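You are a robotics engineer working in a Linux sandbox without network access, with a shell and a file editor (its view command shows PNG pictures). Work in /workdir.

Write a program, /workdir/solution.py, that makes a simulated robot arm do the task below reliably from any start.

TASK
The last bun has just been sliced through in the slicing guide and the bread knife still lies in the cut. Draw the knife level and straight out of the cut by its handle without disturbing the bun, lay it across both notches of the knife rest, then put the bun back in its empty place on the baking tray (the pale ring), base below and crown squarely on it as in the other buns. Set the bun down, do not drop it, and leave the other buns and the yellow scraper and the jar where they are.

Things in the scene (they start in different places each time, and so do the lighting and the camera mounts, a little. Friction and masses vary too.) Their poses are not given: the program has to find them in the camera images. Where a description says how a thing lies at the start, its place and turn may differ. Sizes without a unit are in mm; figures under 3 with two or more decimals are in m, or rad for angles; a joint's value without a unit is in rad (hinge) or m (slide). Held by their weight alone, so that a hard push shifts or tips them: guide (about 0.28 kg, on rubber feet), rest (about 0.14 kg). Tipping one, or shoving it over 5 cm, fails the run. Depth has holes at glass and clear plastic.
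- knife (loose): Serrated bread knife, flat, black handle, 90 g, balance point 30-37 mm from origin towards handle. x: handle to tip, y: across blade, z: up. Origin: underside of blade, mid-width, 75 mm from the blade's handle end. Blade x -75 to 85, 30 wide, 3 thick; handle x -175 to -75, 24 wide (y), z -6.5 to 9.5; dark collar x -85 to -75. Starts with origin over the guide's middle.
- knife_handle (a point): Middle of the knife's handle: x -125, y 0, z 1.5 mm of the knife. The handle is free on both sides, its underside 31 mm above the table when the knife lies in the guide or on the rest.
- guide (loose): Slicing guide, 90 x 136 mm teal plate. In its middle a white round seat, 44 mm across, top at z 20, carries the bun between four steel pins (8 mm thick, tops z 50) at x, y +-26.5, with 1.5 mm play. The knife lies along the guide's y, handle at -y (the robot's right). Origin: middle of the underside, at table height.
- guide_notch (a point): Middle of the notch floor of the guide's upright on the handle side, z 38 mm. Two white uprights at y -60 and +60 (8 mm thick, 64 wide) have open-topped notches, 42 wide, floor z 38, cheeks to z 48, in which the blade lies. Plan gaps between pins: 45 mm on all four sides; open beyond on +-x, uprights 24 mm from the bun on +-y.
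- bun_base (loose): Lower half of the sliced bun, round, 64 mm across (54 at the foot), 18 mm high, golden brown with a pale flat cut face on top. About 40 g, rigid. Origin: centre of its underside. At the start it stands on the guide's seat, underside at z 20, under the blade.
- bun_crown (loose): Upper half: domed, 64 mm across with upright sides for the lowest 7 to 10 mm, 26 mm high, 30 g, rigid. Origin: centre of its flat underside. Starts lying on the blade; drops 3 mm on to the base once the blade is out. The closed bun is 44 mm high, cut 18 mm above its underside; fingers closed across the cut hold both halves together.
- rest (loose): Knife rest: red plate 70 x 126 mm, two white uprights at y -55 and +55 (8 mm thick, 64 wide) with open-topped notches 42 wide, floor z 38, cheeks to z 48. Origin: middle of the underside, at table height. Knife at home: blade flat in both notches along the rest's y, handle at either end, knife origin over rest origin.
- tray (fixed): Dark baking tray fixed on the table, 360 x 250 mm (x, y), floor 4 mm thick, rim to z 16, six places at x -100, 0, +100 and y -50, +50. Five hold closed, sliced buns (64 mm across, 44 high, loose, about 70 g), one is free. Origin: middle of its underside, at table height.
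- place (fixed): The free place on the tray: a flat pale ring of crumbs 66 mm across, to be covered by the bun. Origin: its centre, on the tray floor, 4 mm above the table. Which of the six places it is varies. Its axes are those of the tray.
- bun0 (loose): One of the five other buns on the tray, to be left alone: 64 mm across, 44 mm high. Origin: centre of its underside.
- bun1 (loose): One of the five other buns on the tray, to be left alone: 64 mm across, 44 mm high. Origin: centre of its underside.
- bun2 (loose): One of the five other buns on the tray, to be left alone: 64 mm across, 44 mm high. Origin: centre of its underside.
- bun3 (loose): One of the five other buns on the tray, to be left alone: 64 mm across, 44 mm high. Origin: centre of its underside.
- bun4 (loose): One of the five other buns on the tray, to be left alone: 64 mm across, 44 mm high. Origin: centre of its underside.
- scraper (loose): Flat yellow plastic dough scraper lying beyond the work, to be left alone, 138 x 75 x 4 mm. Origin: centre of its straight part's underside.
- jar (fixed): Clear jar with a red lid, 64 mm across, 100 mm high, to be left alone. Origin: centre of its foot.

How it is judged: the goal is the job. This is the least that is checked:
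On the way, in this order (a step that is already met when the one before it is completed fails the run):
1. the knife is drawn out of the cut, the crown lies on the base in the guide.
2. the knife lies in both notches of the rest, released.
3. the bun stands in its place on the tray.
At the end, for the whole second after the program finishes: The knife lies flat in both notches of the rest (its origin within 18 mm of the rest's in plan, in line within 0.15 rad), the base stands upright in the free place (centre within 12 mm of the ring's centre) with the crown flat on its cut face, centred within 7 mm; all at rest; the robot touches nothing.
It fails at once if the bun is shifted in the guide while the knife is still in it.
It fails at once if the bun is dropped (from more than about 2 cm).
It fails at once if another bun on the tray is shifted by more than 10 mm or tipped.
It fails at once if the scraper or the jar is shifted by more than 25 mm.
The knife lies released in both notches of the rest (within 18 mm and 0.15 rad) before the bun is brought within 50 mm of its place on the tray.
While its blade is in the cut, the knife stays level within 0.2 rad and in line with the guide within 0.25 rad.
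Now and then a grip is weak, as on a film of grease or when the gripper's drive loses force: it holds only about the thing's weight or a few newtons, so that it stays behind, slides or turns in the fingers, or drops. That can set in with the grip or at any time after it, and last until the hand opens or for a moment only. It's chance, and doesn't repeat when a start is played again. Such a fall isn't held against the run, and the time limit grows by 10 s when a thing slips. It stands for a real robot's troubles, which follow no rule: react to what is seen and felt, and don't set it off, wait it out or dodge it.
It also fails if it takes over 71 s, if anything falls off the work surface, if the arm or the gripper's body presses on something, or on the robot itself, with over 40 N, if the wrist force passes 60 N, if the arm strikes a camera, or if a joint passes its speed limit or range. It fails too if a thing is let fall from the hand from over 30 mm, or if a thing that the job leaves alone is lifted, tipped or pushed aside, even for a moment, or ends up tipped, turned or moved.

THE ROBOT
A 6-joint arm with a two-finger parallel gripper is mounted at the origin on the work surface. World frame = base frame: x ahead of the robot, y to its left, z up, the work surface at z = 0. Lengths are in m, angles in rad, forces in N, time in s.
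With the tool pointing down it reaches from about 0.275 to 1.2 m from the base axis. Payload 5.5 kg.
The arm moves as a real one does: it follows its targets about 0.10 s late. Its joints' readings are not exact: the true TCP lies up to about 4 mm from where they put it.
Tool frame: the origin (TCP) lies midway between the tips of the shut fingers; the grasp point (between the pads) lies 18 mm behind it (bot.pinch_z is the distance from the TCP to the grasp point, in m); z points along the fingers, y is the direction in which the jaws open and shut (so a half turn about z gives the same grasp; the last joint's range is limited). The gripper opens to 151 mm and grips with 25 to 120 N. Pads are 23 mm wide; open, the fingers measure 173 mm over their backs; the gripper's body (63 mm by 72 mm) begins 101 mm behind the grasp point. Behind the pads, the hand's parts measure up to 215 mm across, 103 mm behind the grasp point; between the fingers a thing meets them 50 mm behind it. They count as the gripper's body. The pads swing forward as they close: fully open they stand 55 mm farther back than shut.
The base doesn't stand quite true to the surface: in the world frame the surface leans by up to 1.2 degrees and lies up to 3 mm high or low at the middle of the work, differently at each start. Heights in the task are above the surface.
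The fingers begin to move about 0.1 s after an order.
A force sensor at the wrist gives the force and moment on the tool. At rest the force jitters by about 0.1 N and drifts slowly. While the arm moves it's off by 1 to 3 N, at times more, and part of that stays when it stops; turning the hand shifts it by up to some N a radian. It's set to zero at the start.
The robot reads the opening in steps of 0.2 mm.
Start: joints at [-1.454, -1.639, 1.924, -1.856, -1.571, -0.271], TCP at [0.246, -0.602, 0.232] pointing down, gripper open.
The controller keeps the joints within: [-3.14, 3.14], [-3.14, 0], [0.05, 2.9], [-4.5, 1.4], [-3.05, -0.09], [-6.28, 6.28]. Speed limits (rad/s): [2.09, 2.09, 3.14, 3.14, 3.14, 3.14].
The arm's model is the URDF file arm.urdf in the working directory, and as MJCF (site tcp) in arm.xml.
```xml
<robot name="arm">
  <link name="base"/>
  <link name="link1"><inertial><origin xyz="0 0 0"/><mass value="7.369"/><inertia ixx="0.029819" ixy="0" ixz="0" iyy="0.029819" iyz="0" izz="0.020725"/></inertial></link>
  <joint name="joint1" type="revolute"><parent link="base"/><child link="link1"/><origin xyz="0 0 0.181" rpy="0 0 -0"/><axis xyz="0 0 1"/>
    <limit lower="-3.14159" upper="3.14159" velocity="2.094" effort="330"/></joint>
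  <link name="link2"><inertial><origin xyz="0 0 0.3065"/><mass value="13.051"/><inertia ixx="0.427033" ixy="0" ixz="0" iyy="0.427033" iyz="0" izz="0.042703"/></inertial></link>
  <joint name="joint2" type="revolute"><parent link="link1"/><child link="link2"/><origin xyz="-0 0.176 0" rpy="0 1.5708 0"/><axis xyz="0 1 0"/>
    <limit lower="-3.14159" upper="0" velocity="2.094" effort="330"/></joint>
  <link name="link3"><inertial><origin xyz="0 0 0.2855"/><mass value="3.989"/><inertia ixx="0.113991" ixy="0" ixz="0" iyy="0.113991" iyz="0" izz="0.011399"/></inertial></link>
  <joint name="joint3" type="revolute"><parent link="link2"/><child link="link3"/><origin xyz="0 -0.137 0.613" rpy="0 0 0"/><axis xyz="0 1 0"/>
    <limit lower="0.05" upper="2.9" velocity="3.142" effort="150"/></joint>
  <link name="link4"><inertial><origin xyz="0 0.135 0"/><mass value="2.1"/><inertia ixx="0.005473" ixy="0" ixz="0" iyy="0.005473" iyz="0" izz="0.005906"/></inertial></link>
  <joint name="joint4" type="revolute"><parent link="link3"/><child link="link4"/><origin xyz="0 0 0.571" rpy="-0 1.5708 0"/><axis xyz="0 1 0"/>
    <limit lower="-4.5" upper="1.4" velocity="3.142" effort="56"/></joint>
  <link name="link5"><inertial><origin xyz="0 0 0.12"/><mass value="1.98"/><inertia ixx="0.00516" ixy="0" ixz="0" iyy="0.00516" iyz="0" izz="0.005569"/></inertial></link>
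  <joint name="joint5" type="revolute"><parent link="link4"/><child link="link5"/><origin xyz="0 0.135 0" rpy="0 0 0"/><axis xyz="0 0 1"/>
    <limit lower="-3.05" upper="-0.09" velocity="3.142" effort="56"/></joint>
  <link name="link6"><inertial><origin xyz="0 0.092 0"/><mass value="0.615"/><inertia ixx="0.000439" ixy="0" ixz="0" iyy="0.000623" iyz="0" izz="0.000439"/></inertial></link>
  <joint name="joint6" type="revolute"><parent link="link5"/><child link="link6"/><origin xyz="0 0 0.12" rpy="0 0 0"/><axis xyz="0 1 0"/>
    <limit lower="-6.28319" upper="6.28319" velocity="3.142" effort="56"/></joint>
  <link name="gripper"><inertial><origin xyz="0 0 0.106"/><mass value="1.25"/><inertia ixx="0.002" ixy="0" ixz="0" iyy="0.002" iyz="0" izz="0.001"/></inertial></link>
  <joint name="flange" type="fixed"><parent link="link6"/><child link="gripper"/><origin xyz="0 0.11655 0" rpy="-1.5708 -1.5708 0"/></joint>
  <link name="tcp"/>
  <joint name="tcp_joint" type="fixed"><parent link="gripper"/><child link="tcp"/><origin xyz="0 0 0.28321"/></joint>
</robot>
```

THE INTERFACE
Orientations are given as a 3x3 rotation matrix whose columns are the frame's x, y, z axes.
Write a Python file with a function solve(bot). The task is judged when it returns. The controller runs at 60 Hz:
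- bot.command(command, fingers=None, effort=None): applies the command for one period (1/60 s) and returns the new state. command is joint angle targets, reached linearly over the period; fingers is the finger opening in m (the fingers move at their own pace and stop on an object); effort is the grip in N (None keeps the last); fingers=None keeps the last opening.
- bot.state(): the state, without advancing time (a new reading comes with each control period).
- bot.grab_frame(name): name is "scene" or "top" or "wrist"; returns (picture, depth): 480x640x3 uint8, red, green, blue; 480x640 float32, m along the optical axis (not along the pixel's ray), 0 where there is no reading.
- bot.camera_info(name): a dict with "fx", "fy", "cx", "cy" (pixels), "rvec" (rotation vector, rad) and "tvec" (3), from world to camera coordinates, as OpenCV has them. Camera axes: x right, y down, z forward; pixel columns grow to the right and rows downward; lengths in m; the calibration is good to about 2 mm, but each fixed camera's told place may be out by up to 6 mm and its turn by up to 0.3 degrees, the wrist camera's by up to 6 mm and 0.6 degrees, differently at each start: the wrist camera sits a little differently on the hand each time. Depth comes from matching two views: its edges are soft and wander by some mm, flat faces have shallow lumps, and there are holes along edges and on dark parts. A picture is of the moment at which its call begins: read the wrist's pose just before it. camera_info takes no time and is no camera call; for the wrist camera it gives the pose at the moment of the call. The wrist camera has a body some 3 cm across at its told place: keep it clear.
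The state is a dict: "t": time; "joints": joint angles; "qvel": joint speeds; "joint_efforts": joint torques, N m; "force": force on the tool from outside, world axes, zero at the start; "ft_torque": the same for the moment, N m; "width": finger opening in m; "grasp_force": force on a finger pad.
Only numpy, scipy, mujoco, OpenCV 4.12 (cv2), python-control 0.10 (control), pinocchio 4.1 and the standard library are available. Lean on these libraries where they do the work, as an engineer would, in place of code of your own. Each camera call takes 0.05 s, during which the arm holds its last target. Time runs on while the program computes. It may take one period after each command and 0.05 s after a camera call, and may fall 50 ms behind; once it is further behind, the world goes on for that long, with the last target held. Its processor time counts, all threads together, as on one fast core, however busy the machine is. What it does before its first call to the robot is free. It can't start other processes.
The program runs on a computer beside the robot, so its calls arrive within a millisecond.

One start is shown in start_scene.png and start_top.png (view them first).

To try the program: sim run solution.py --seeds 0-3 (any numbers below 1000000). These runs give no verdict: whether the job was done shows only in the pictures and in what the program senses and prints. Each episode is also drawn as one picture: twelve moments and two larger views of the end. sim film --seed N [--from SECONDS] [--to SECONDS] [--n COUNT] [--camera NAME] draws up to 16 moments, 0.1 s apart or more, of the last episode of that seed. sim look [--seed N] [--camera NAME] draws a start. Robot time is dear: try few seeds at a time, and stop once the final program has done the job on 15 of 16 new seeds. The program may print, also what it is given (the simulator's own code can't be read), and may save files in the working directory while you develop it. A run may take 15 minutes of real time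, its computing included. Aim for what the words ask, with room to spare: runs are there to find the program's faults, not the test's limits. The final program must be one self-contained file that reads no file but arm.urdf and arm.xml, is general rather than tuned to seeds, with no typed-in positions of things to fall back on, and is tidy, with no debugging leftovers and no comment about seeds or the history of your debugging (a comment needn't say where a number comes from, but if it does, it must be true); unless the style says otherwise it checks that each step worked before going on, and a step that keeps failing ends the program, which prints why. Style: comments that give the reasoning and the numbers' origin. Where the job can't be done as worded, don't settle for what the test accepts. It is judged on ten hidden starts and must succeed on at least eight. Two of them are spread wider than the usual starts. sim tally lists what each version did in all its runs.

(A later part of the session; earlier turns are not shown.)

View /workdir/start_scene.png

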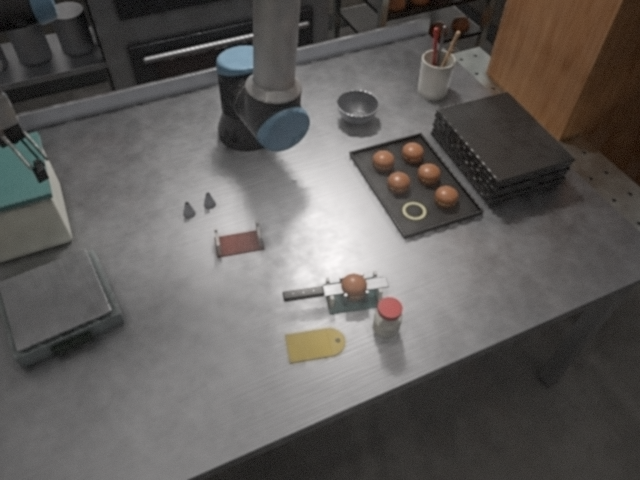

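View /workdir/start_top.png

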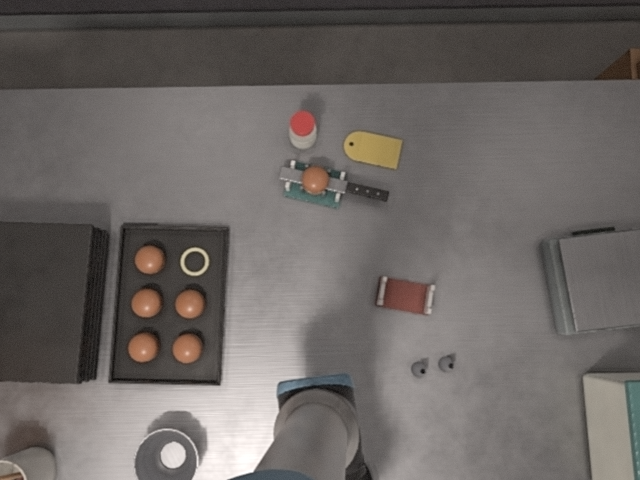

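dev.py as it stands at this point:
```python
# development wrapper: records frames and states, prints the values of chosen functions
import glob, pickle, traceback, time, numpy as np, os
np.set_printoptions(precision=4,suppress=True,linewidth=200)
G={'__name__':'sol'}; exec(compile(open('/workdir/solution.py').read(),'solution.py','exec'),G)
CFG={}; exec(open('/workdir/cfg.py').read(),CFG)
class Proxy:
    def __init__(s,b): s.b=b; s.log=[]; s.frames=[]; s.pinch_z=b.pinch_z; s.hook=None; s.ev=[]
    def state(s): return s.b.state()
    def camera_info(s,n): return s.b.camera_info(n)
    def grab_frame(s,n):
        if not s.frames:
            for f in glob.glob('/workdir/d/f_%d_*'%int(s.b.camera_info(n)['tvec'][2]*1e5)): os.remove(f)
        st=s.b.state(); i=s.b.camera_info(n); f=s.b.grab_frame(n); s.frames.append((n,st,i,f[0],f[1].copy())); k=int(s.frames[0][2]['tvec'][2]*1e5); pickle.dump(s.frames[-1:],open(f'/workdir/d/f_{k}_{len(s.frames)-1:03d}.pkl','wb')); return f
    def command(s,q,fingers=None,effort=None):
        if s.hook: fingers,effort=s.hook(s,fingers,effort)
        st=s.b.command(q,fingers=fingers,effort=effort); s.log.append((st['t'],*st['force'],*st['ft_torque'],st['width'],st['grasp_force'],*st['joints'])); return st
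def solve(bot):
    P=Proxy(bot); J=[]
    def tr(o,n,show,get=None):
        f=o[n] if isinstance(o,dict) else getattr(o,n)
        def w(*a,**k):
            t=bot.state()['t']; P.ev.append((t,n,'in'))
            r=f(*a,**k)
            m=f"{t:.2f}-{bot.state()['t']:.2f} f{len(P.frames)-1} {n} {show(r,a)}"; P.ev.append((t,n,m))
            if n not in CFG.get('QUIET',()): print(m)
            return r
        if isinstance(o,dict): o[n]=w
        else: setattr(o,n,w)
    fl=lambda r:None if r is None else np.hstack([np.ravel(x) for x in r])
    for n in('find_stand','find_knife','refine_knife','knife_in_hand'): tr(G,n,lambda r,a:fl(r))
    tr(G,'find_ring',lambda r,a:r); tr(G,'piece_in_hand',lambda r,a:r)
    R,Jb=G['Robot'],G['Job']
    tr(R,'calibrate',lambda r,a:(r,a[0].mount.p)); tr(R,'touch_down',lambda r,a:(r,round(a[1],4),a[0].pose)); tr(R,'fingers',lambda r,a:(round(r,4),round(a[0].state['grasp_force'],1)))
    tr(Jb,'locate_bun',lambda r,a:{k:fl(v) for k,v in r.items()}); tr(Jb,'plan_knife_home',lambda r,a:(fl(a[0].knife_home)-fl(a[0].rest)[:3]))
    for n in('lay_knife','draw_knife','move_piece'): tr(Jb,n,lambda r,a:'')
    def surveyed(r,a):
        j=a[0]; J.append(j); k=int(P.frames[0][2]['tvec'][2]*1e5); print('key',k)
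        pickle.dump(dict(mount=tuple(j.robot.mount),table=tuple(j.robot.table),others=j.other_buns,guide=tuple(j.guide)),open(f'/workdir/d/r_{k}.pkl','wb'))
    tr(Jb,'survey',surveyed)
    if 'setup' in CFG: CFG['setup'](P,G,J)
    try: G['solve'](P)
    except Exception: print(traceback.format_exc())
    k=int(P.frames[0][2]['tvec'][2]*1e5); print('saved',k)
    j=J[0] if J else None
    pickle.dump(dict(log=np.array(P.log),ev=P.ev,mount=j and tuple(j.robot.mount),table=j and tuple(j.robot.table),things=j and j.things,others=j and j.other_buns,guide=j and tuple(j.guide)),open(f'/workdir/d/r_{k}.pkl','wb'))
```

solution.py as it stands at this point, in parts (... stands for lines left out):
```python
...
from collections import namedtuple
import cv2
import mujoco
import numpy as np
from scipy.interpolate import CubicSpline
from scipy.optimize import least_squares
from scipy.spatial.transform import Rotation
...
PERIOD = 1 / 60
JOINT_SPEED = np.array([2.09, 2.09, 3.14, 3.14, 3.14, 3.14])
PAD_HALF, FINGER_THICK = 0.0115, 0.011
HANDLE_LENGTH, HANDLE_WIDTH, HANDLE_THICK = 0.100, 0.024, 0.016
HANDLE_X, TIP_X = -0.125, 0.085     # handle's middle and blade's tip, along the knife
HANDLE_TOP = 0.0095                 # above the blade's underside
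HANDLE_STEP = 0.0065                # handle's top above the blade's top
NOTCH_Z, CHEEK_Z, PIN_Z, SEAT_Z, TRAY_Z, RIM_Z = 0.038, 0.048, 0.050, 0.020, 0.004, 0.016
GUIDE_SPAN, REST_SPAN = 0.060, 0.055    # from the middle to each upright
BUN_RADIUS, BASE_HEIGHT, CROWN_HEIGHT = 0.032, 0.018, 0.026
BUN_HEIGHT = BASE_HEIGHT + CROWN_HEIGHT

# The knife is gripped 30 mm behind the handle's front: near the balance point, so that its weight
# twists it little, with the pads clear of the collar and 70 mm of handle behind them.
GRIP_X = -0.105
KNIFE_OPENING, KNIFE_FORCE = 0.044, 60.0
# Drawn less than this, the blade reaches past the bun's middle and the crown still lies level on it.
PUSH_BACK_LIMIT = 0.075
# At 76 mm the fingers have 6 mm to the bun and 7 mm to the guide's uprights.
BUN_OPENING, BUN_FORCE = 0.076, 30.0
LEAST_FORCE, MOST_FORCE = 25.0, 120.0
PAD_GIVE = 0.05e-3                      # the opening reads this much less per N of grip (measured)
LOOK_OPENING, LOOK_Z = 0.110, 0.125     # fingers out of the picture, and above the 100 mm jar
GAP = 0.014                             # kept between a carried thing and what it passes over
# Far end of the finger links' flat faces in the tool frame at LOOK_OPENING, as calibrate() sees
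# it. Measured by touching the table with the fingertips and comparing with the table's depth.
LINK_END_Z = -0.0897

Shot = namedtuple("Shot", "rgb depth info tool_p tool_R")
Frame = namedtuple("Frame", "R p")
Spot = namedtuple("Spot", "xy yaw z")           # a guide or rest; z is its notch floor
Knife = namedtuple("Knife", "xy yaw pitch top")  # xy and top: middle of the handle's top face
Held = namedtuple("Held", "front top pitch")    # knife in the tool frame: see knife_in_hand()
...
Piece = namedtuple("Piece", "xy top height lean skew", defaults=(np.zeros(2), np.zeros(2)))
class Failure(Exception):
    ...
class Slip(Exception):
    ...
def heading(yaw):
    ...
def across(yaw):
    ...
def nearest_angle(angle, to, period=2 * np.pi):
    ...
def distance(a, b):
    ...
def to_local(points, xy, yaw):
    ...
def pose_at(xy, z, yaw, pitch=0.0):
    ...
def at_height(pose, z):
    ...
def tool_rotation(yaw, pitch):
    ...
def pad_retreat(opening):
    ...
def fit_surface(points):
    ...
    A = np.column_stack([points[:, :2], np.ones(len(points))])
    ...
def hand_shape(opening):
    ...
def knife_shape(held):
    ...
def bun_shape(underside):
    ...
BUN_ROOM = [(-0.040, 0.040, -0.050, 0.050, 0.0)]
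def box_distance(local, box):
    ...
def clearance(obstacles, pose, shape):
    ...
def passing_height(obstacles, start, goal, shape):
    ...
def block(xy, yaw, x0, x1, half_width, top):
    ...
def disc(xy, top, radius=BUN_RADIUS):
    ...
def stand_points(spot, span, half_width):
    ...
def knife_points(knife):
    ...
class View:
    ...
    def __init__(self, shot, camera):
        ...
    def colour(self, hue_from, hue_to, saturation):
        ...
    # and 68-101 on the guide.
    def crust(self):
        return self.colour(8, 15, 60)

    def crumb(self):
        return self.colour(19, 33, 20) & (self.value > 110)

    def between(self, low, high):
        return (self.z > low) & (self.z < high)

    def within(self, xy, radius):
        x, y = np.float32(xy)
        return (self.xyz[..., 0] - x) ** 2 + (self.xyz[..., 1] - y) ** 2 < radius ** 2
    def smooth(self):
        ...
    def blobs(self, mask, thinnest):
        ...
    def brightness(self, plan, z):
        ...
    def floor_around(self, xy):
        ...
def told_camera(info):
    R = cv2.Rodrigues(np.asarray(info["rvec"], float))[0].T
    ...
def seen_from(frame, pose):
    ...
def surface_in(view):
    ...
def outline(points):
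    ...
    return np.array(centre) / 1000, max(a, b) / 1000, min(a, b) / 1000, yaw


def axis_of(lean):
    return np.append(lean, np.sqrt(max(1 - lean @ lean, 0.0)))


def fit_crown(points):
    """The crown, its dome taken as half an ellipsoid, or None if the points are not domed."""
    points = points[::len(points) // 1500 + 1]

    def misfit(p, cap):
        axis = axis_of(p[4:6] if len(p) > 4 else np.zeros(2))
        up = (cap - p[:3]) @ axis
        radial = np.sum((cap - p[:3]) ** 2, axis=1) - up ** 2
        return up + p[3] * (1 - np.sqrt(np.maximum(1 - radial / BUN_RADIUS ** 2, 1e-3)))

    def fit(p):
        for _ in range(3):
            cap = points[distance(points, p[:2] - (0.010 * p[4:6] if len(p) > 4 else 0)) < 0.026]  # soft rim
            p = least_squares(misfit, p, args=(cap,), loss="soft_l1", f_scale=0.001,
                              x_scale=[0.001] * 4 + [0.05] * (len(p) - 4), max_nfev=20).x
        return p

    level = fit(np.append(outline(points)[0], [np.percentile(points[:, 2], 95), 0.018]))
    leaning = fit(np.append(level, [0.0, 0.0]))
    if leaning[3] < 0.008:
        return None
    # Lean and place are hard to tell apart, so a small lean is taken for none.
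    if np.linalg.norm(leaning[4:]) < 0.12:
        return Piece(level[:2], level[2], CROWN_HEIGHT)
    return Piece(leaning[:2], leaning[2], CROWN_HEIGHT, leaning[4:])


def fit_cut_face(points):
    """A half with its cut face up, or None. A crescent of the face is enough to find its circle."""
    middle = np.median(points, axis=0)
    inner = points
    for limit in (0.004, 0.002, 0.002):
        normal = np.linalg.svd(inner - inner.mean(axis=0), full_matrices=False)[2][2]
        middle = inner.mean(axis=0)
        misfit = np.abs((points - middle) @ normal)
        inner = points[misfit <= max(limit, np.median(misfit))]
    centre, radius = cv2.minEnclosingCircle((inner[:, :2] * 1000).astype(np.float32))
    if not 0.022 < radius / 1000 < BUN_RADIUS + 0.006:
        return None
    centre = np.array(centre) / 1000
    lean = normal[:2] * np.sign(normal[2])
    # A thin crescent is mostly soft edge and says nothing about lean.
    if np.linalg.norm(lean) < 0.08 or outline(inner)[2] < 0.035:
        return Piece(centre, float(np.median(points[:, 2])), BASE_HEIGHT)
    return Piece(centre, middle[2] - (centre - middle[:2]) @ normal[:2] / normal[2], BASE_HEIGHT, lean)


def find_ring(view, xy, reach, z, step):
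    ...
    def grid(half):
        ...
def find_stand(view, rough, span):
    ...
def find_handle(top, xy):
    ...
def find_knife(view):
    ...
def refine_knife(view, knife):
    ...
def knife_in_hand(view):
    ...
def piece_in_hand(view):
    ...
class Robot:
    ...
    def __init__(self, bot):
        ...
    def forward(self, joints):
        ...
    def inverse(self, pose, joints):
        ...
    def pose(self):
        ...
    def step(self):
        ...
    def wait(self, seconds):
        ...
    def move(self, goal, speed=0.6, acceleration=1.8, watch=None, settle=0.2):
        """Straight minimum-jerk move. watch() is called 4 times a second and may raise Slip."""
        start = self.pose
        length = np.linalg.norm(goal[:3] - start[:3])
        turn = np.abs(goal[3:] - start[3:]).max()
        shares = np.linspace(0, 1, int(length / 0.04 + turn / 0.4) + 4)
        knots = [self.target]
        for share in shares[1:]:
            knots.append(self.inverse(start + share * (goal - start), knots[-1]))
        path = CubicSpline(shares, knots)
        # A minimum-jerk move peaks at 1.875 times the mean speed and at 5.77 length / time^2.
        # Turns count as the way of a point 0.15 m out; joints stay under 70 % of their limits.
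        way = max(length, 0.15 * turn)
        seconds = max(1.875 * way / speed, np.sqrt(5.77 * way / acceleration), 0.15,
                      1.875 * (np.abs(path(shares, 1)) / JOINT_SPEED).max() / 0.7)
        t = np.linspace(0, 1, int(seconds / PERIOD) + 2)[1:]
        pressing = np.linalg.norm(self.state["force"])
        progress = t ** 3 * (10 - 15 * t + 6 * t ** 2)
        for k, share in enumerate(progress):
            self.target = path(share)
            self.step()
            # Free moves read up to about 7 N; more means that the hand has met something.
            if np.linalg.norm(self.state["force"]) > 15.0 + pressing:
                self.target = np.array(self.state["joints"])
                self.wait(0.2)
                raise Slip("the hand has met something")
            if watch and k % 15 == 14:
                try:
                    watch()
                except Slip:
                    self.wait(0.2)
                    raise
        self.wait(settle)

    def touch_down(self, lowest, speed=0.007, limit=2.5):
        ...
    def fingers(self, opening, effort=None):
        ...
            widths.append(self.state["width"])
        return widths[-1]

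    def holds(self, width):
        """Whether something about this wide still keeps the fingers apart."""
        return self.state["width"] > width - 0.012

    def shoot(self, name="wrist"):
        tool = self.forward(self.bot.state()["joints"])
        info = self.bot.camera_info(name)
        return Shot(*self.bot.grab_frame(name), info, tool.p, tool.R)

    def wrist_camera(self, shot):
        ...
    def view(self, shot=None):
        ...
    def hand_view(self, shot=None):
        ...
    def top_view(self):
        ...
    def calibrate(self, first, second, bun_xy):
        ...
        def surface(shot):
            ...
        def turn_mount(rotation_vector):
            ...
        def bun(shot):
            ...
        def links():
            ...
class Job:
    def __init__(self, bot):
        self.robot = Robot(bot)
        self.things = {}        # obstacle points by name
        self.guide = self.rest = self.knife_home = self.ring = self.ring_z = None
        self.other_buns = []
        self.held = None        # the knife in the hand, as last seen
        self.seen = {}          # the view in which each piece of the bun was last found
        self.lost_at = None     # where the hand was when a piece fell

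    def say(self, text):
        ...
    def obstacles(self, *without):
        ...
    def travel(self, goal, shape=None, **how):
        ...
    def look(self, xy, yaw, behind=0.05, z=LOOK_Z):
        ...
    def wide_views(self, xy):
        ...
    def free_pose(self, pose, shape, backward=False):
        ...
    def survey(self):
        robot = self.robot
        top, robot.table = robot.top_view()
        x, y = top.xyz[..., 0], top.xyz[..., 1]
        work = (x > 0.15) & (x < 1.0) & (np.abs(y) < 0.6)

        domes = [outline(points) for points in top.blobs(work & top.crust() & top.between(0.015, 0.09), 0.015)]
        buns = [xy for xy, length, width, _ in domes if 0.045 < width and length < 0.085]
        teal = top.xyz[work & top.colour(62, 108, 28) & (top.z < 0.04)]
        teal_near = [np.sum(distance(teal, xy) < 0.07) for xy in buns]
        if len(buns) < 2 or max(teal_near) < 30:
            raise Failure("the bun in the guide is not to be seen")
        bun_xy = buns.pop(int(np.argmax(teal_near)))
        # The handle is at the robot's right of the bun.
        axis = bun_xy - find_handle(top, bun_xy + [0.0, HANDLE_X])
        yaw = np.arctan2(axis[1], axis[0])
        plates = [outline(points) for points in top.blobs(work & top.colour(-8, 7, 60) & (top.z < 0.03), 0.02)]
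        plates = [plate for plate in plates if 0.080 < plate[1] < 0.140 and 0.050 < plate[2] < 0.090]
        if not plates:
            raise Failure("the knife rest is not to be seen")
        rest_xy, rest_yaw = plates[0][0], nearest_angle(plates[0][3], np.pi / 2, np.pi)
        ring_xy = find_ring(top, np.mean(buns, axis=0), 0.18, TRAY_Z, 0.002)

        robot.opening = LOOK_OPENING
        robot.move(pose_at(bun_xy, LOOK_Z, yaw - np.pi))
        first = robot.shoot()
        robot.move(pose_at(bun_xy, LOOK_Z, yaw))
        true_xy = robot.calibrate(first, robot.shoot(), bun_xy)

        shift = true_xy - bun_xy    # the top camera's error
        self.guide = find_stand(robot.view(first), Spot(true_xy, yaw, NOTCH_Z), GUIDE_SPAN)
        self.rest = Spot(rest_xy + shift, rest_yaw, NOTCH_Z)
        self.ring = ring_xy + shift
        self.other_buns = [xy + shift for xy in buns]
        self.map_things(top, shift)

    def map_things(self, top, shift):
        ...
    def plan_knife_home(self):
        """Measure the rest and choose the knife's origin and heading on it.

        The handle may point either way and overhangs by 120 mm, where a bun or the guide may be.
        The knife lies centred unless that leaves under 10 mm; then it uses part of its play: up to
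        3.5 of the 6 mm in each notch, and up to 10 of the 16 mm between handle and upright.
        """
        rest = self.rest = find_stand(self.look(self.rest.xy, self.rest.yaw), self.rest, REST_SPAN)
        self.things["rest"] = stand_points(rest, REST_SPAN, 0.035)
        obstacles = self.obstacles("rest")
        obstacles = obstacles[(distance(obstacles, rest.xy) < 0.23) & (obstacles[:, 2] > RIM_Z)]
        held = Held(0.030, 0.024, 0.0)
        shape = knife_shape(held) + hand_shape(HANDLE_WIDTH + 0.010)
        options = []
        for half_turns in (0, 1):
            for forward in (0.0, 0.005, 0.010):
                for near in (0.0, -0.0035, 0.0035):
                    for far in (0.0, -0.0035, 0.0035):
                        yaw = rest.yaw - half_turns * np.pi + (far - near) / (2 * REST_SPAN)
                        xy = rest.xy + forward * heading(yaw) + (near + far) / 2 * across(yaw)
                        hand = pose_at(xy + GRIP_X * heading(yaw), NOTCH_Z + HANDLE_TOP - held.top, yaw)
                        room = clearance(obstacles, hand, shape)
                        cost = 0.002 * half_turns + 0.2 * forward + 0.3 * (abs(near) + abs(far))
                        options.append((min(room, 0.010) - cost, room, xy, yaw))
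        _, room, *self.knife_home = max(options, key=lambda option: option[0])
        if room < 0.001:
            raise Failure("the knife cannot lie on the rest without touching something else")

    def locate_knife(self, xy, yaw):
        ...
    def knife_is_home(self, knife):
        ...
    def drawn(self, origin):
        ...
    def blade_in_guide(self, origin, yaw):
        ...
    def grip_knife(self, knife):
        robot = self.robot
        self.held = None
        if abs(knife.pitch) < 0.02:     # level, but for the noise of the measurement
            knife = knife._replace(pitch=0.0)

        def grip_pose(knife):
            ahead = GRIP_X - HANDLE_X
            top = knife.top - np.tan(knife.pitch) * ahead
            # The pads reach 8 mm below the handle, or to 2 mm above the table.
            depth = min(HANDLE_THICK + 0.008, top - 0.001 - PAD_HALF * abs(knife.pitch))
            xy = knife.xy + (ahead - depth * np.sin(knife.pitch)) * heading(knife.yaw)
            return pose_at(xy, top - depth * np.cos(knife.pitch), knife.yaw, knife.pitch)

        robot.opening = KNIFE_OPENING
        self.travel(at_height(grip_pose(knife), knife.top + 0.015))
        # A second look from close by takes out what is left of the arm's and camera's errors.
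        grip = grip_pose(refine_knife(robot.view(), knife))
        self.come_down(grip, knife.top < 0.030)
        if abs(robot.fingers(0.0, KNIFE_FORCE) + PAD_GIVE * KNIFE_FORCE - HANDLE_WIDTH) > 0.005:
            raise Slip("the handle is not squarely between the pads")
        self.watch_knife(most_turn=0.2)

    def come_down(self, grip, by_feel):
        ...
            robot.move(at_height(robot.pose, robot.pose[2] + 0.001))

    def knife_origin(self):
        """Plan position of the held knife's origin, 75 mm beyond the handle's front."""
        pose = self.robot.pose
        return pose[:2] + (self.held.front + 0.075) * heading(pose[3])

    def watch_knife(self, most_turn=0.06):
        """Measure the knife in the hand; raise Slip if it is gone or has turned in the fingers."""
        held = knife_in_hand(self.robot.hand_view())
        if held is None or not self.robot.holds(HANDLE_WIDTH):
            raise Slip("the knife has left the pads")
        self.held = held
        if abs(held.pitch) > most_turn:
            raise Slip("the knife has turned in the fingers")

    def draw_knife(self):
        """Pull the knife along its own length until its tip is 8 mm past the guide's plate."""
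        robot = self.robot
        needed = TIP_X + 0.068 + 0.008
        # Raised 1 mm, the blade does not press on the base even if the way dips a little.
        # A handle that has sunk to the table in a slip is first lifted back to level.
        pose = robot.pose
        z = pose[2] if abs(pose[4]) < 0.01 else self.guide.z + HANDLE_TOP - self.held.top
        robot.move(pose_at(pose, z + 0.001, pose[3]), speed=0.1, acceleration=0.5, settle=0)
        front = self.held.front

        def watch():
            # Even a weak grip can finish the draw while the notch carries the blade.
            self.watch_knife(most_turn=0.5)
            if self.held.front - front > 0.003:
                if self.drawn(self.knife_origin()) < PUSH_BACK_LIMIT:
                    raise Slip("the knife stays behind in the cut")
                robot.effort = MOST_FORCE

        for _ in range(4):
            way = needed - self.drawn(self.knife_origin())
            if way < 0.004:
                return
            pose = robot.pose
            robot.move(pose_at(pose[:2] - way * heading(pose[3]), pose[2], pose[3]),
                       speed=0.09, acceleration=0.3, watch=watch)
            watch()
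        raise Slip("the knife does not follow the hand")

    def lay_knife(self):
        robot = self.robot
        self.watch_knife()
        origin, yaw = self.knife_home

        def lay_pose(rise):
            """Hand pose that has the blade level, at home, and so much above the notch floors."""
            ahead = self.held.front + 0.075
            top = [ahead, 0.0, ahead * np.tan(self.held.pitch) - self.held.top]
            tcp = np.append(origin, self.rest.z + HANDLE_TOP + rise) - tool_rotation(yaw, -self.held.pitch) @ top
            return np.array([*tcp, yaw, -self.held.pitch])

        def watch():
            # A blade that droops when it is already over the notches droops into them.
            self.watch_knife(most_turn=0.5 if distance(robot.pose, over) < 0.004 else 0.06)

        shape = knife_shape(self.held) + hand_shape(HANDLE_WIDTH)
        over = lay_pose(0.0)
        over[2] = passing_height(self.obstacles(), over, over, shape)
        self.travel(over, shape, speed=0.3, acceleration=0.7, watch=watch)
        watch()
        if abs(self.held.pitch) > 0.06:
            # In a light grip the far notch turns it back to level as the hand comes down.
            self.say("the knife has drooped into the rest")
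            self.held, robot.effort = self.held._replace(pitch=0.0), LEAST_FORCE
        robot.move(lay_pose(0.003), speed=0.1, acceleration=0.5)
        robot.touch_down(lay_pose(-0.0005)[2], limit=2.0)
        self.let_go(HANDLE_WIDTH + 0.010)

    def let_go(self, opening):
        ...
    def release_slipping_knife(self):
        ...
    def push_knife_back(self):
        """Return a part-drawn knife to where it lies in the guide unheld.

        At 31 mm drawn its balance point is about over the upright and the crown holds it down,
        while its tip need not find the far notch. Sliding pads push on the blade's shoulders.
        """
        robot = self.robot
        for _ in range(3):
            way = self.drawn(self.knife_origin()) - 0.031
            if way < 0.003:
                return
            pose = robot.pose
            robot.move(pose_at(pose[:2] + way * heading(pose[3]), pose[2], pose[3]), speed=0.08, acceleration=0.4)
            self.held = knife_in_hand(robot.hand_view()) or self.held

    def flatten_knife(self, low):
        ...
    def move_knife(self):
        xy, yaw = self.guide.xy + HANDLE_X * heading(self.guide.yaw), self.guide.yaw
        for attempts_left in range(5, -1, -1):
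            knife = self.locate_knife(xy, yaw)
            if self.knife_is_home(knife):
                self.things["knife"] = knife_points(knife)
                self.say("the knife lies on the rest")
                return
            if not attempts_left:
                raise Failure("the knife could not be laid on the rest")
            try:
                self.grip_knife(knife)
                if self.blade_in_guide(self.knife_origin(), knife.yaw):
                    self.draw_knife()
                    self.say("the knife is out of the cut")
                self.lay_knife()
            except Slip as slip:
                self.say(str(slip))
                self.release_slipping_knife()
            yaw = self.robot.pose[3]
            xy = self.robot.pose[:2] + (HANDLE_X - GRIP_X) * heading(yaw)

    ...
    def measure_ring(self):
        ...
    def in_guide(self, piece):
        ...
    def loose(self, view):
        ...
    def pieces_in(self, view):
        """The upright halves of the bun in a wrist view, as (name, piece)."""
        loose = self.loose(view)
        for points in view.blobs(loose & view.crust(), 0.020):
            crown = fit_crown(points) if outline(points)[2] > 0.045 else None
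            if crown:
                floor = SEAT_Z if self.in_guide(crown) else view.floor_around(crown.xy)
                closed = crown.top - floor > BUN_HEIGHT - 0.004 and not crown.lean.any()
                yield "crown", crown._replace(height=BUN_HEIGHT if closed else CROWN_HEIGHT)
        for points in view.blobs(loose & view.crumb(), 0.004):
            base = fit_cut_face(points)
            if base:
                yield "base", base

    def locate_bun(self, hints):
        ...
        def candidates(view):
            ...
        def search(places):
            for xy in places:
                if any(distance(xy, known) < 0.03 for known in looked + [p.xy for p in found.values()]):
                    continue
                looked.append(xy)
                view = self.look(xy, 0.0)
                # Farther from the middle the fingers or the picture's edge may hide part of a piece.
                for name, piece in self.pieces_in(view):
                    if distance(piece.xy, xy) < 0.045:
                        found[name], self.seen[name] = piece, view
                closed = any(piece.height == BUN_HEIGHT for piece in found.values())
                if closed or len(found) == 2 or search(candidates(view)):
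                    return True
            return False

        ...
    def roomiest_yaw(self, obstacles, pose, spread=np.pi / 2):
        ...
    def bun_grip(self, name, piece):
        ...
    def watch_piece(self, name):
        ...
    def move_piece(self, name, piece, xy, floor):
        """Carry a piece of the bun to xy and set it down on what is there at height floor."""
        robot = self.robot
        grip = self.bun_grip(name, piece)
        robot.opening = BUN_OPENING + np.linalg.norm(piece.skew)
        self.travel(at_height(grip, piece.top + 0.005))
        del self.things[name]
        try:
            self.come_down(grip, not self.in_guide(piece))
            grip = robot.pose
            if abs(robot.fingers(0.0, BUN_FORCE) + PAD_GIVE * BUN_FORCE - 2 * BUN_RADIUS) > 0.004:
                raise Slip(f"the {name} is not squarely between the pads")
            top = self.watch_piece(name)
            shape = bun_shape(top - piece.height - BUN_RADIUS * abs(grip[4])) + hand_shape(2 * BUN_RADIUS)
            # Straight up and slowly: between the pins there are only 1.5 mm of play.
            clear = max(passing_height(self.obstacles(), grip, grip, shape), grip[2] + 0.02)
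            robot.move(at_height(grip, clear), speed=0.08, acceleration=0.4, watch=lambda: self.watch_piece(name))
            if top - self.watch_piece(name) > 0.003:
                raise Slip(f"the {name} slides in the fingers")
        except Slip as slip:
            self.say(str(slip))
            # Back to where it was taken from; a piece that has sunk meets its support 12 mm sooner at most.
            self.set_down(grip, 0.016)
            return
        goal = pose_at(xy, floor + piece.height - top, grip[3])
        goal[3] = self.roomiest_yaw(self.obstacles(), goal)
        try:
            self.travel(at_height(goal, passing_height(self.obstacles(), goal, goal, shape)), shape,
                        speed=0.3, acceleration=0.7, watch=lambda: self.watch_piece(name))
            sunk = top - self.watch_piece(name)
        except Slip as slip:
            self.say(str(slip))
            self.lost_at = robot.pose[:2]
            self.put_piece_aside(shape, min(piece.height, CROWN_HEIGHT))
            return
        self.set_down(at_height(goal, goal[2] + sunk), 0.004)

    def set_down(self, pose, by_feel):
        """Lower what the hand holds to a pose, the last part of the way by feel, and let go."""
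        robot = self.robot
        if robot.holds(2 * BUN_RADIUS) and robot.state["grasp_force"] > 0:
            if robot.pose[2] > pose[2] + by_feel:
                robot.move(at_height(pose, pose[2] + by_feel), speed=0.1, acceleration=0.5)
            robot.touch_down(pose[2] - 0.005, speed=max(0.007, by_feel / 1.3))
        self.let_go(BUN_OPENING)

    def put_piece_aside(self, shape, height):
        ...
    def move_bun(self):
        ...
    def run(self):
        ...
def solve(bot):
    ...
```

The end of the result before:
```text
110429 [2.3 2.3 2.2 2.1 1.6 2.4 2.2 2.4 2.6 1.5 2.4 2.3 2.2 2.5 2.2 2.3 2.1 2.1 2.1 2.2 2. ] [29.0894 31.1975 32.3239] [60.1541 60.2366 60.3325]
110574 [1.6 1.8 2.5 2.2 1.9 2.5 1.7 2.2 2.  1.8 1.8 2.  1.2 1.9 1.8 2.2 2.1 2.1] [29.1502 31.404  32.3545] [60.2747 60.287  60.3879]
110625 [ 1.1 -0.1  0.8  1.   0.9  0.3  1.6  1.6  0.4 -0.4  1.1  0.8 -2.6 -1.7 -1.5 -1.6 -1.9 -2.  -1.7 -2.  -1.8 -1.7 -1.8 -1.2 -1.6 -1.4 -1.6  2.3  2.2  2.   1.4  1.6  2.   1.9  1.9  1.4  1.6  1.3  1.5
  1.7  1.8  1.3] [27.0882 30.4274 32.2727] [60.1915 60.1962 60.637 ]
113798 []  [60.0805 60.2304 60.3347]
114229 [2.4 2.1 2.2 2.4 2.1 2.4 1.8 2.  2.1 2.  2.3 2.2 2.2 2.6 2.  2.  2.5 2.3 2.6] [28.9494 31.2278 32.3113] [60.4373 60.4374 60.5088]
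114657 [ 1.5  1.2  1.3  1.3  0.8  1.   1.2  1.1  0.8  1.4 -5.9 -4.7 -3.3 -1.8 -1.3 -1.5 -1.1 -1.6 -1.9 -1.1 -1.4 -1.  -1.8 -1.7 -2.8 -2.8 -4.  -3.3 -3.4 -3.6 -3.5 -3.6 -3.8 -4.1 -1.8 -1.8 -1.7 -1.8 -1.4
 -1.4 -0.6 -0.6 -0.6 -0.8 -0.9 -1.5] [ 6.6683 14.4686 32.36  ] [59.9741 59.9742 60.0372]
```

```bash
cd /workdir; python - <<'E'
exec(open('ed.py').read())
cut("def fit_crown(","def fit_cut_face(",'''def fit_crown(points, may_lean=False):
    """The crown, its dome taken as half an ellipsoid, or None if the points are not domed."""
    points = points[::len(points) // 1500 + 1]

    def lean(p):
        return p[4:] if may_lean else np.zeros(2)

    def misfit(p, cap):
        up = (cap - p[:3]) @ axis_of(lean(p))
        radial = np.sum((cap - p[:3]) ** 2, axis=1) - up ** 2
        return up + p[3] * (1 - np.sqrt(np.maximum(1 - radial / BUN_RADIUS ** 2, 1e-3)))

    # The dome's top point, its rise, and the lean.
    p = np.array([*outline(points)[0], np.percentile(points[:, 2], 95), 0.018, *[0.0, 0.0] * may_lean])
    for _ in range(3):
        cap = points[distance(points, p[:2] - 0.010 * lean(p)) < 0.026]     # depth is soft at the rim
        if len(cap) < 20:
            return None
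        p = least_squares(misfit, p, args=(cap,), loss="soft_l1", f_scale=0.001,
                          x_scale=([0.001] * 4 + [0.05] * 2)[:len(p)], max_nfev=20).x
    return Piece(p[:2], p[2], CROWN_HEIGHT, lean(p)) if p[3] > 0.008 else None


''')
cut("            crown = fit_crown(points) if","        for points in view.blobs(loose & view.crumb(), 0.004):",'''            if outline(points)[2] < 0.045:
                continue
            level, leaning = fit_crown(points), fit_crown(points, may_lean=True)
            if level is None or leaning is None:
                continue
            height = level.top - (SEAT_Z if self.in_guide(level) else view.floor_around(level.xy))
            # A dome's lean and place are hard to tell apart (a level one has read 0.13), so a small
            # lean counts only if the height is neither that of a crown nor of a closed bun.
            odd = min(abs(height - CROWN_HEIGHT), abs(height - BUN_HEIGHT)) > 0.003
            if np.linalg.norm(leaning.lean) > (0.13 if odd else 0.28):
                yield "crown", leaning
            else:
                yield "crown", level._replace(height=BUN_HEIGHT if height > BUN_HEIGHT - 0.004 else CROWN_HEIGHT)
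''')
rep('''        """Straight minimum-jerk move. watch() is called 4 times a second and may raise Slip."""''',
'''        """Straight minimum-jerk move.

        watch(), which may raise Slip, is called 4 times a second and at once if the grip weakens.
        """''')
rep('''            self.target = path(share)
            self.step()
''','''            self.target = path(share)
            was_weak = self.grip_is_weak()
            self.step()
''')
rep("if watch and k % 15 == 14:","if watch and (k % 15 == 14 or self.grip_is_weak() > was_weak):")
rep('''    def shoot(self''','''    def grip_is_weak(self):
        """A sound grip reads within 10 % of the force ordered; a slipping one has read 27 %."""
        return self.effort is not None and self.state["grasp_force"] < 0.6 * self.effort

    def shoot(self''')
rep('''            self.watch_knife(most_turn=0.5)
            if self.held.front - front > 0.003:
                if self.drawn(self.knife_origin()) < PUSH_BACK_LIMIT:
                    raise Slip("the knife stays behind in the cut")
                robot.effort = MOST_FORCE
''','''            self.watch_knife(supported=True)
            drawn = self.drawn(self.knife_origin())
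            if robot.grip_is_weak() and drawn < LIES_UNHELD:
                raise Slip("the grip on the knife is weak")
            if self.held.front - front > 0.003:
                if drawn < PUSH_BACK_LIMIT:
                    raise Slip("the knife stays behind in the cut")
                robot.effort = MOST_FORCE
''')
cut("    def watch_knife(","    def draw_knife(",'''    def watch_knife(self, supported=False):
        """Measure the knife in the hand and raise Slip if it is not properly held.

        With a notch under the blade, a weak grip and some turn in the fingers can be borne.
        """
        held = knife_in_hand(self.robot.hand_view())
        if held is None or not self.robot.holds(HANDLE_WIDTH):
            raise Slip("the knife has left the pads")
        self.held = held
        if abs(held.pitch) > (0.5 if supported else 0.06):
            raise Slip("the knife has turned in the fingers")
        if self.robot.grip_is_weak() and not supported:
            raise Slip("the grip on the knife is weak")

''')
rep("self.watch_knife(most_turn=0.2)","self.watch_knife(supported=True)")
rep("self.watch_knife(most_turn=0.5 if distance(robot.pose, over) < 0.004 else 0.06)","self.watch_knife(supported=distance(robot.pose, over) < 0.004)")
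rep('''        self.watch_knife()
        origin, yaw = self.knife_home
''','''        self.watch_knife()
        self.rest_in_doubt = True
        origin, yaw = self.knife_home
''')
rep('''        """Return a part-drawn knife to where it lies in the guide unheld.

        At 31 mm drawn its balance point is about over the upright and the crown holds it down,
        while its tip need not find the far notch. Sliding pads push on the blade's shoulders.
        """''','''        """Return a part-drawn knife to where it lies unheld. Sliding pads push on the blade's shoulders."""''')
rep("self.drawn(self.knife_origin()) - 0.031","self.drawn(self.knife_origin()) - LIES_UNHELD")
rep("PUSH_BACK_LIMIT = 0.075\n",'''PUSH_BACK_LIMIT = 0.075
# Drawn this far, the knife has its balance point about over the near upright and the crown holds
# it down, while its tip is just short of the far notch and cannot catch on it.
LIES_UNHELD = 0.031
''')
cut("            if self.knife_is_home(knife):","                self.things[\"knife\"]",'''            if self.rest_in_doubt and not self.knife_is_home(knife):
                self.plan_knife_home()      # a drooping blade may have shoved the rest
            if self.knife_is_home(knife):
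''')
rep('''        rest = self.rest = find_stand(self.look(self.rest.xy, self.rest.yaw), self.rest, REST_SPAN)
''','''        view = self.look(self.rest.xy, nearest_angle(self.rest.yaw, self.robot.pose[3], np.pi))
        plate = view.blobs(view.red() & view.within(self.rest.xy, 0.13), 0.004)
        if not plate:
            raise Failure("the wrist camera does not see the knife rest")
        xy, _, _, yaw = outline(np.vstack(plate))
        rough = Spot(xy, nearest_angle(yaw, self.rest.yaw, np.pi), NOTCH_Z)
        rest = self.rest = find_stand(view, rough, REST_SPAN)
        self.rest_in_doubt = False
''')
rep('''    def between(self''','''    def red(self):
        """The rest's plate; the jar's lid is red too, but high."""
        return self.colour(-8, 7, 50) & (self.z < 0.025)

    def between(self''')
rep("work & top.colour(-8, 7, 60) & (top.z < 0.03)","work & top.red()")
rep("        self.other_buns = []\n","        self.other_buns = []\n        self.rest_in_doubt = False      # whether the knife has been carried since the rest was measured\n")
rep("view = self.look(xy, 0.0)\n                # Farther","view = self.look(xy, np.clip(self.robot.pose[3], -0.8, 0.8))\n                # Farther")
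rep("goal[3] = self.roomiest_yaw(self.obstacles(), goal)","goal[3] = self.roomiest_yaw(self.obstacles(), goal, np.pi / 4)")
cut("            # Straight up and slowly","        except Slip as slip:",'''
            def watch_lift():
                if top - self.watch_piece(name) > 0.003 or robot.grip_is_weak():
                    raise Slip(f"the {name} is not firmly held")

            # Straight up and slowly: between the pins there are only 1.5 mm of play.
            clear = max(passing_height(self.obstacles(), grip, grip, shape), grip[2] + 0.02)
            robot.move(at_height(grip, clear), speed=0.08, acceleration=0.4, watch=watch_lift, settle=0.1)
            watch_lift()
''')
rep("if robot.holds(2 * BUN_RADIUS) and robot.state[\"grasp_force\"] > 0:","if robot.opening == 0 and robot.holds(2 * BUN_RADIUS):")
save()
E
cat > modes.json <<'E'
{"110429":[["move_piece",2.7,9,0.0639]], "110574":[["draw_knife",1.5,0.6,0.02405],["move_piece",4.9,9,0.06395]], "113798":[["lay_knife",1.7,9,0.02385],["move_piece",6.0,0.2,0.068]]}
E
sim run dev.py --seeds 4,6,7
```

```text
seed 4: ran (62.81 s, 0.09 s of it while the program computed)
  peaks (forces smoothed over 0.04 s; joint_speed as a share of its limit): {'wrist_N': 8.34, 'joint_speed': 0.69}
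  printed:
    modes [['lay_knife', 1.7, 9, 0.02385], ['move_piece', 6.0, 0.2, 0.068]]
    key 113798
    5.11-6.16 f3 plan_knife_home [0. 0. 0.]
    7.33-7.33 f4 find_knife [ 0.4993 -0.2267  1.5666 -0.0001  0.0478]
     13.6 s  the knife is out of the cut
     15.8 s  the grip on the knife is weak
    18.86-18.86 f29 find_knife [ 0.5939 -0.2924  1.5578  0.037   0.0174]
    18.86-20.02 f30 plan_knife_home [0. 0. 0.]
    22.07-22.99 f31 touch_down (False, np.float64(0.0014), array([ 0.5933, -0.273 ,  0.0014,  1.5578,  0.037 ]))
    26.59-27.21 f40 touch_down (True, np.float64(0.0308), array([ 0.6871, -0.141 ,  0.0319,  1.5562, -0.0093]))
    28.88-28.88 f41 find_knife [ 0.6874 -0.1611  1.555  -0.0018  0.0468]
     28.8 s  the knife lies on the rest
    31.44-32.91 f43 locate_bun {'bun': array([ 0.4996, -0.1032,  0.0648,  0.044 ,  0.    ,  0.    ,  0.    ,  0.    ])}
     39.6 s  the bun has left the pads
    40.99-42.44 f63 locate_bun {'base': array([0.4474, 0.2697, 0.0235, 0.018 , 0.    , 0.    , 0.    , 0.    ]), 'crown': array([0.4892, 0.2129, 0.0312, 0.026 , 0.    , 0.    , 0.    , 0.    ])}
    44.06-44.98 f63 touch_down (False, np.float64(0.0046), array([ 0.4474,  0.2697,  0.0046, -0.3491,  0.    ]))
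    48.69-49.49 f72 touch_down (True, np.float64(-0.0002), array([ 0.4486,  0.283 ,  0.0051, -0.3491,  0.0001]))
    50.46-51.99 f74 locate_bun {'base': array([0.4494, 0.2832, 0.0236, 0.018 , 0.    , 0.    , 0.    , 0.    ]), 'crown': array([0.489 , 0.2124, 0.0311, 0.026 , 0.    , 0.    , 0.    , 0.    ])}
    53.64-54.56 f74 touch_down (False, np.float64(0.0002), array([ 0.489 ,  0.2124,  0.0002, -0.    ,  0.    ]))
    58.94-59.79 f86 touch_down (True, np.float64(0.0142), array([ 0.4494,  0.2832,  0.0191, -0.    ,  0.    ]))
    60.77-61.51 f87 locate_bun {'bun': array([0.4492, 0.2833, 0.0499, 0.044 , 0.    , 0.    , 0.    , 0.    ])}
     61.5 s  the bun stands in its place
    saved 113798
seed 6: ran (42.37 s, 0.15 s of it while the program computed)
  peaks (forces smoothed over 0.04 s; joint_speed as a share of its limit): {'wrist_N': 6.34, 'joint_speed': 0.69}
  printed:
    modes [['draw_knife', 1.5, 0.6, 0.02405], ['move_piece', 4.9, 9, 0.06395]]
    key 110574
    5.59-6.88 f3 plan_knife_home [0. 0. 0.]
    7.99-7.99 f4 find_knife [ 0.6041 -0.111   1.4929  0.0006  0.0477]
     12.1 s  the knife stays behind in the cut
    14.51-14.51 f16 find_knife [ 0.6012 -0.1438  1.4918  0.0014  0.0477]
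     20.0 s  the knife is out of the cut
    23.48-24.23 f38 touch_down (True, np.float64(0.0242), array([ 0.4044, -0.2878,  0.0244,  1.7079, -0.008 ]))
    25.91-25.91 f39 find_knife [ 0.4071 -0.3072  1.7084  0.0049  0.0485]
     25.9 s  the knife lies on the rest
    29.12-30.53 f41 locate_bun {'bun': array([0.6134, 0.0119, 0.0643, 0.044 , 0.    , 0.    , 0.    , 0.    ])}
    38.23-39.33 f60 touch_down (True, np.float64(0.0005), array([ 0.5326,  0.3766,  0.0038, -0.0795,  0.    ]))
    40.30-41.07 f61 locate_bun {'bun': array([0.5322, 0.3773, 0.049 , 0.044 , 0.    , 0.    , 0.    , 0.    ])}
     41.0 s  the bun stands in its place
    saved 110574
seed 7: ran (53.9 s, 0.1 s of it while the program computed)
  peaks (forces smoothed over 0.04 s; joint_speed as a share of its limit): {'wrist_N': 7.39, 'joint_speed': 0.69}
  printed:
    modes [['move_piece', 2.7, 9, 0.0639]]
    key 110429
    4.97-6.08 f3 plan_knife_home [0. 0. 0.]
    7.42-7.42 f4 find_knife [ 0.4582 -0.2734  1.3061  0.0011  0.0477]
     10.0 s  the grip on the knife is weak
    11.77-11.77 f9 find_knife [ 0.4579 -0.2729  1.3079  0.0036  0.0477]
     18.0 s  the knife is out of the cut
    23.25-23.97 f40 touch_down (True, np.float64(0.0228), array([ 0.6836, -0.1087,  0.0232,  1.468 , -0.0075]))
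    25.67-25.67 f41 find_knife [ 0.6822 -0.1295  1.4678 -0.001   0.0467]
     25.6 s  the knife lies on the rest
    28.00-29.77 f43 locate_bun {'bun': array([ 0.4903, -0.1534,  0.0644,  0.044 ,  0.    ,  0.    ,  0.    ,  0.    ])}
     32.8 s  the bun is not firmly held
    33.57-35.15 f48 touch_down (True, np.float64(0.0145), array([ 0.4911, -0.1516,  0.0194, -0.2677,  0.0001]))
    36.12-36.85 f49 locate_bun {'bun': array([ 0.4904, -0.1519,  0.0646,  0.044 ,  0.    ,  0.    ,  0.    ,  0.    ])}
     39.1 s  the bun is not firmly held
    39.07-39.70 f51 touch_down (False, np.float64(0.0147), array([ 0.4914, -0.1518,  0.0147, -0.2683, -0.    ]))
    40.67-41.42 f52 locate_bun {'bun': array([ 0.4903, -0.152 ,  0.0645,  0.044 ,  0.    ,  0.    ,  0.    ,  0.    ])}
    49.90-50.87 f73 touch_down (True, np.float64(0.0015), array([ 0.5337,  0.3331,  0.0056, -0.2663,  0.0001]))
    51.83-52.60 f74 locate_bun {'bun': array([0.5329, 0.3342, 0.0498, 0.044 , 0.    , 0.    , 0.    , 0.    ])}
     52.5 s  the bun stands in its place
    saved 110429
seed 4 drawn, picture: /workdir/pics/film_23_4.png
seed 6 drawn, picture: /workdir/pics/film_23_6.png
seed 7 drawn, picture: /workdir/pics/film_23_7.png
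3 run
```

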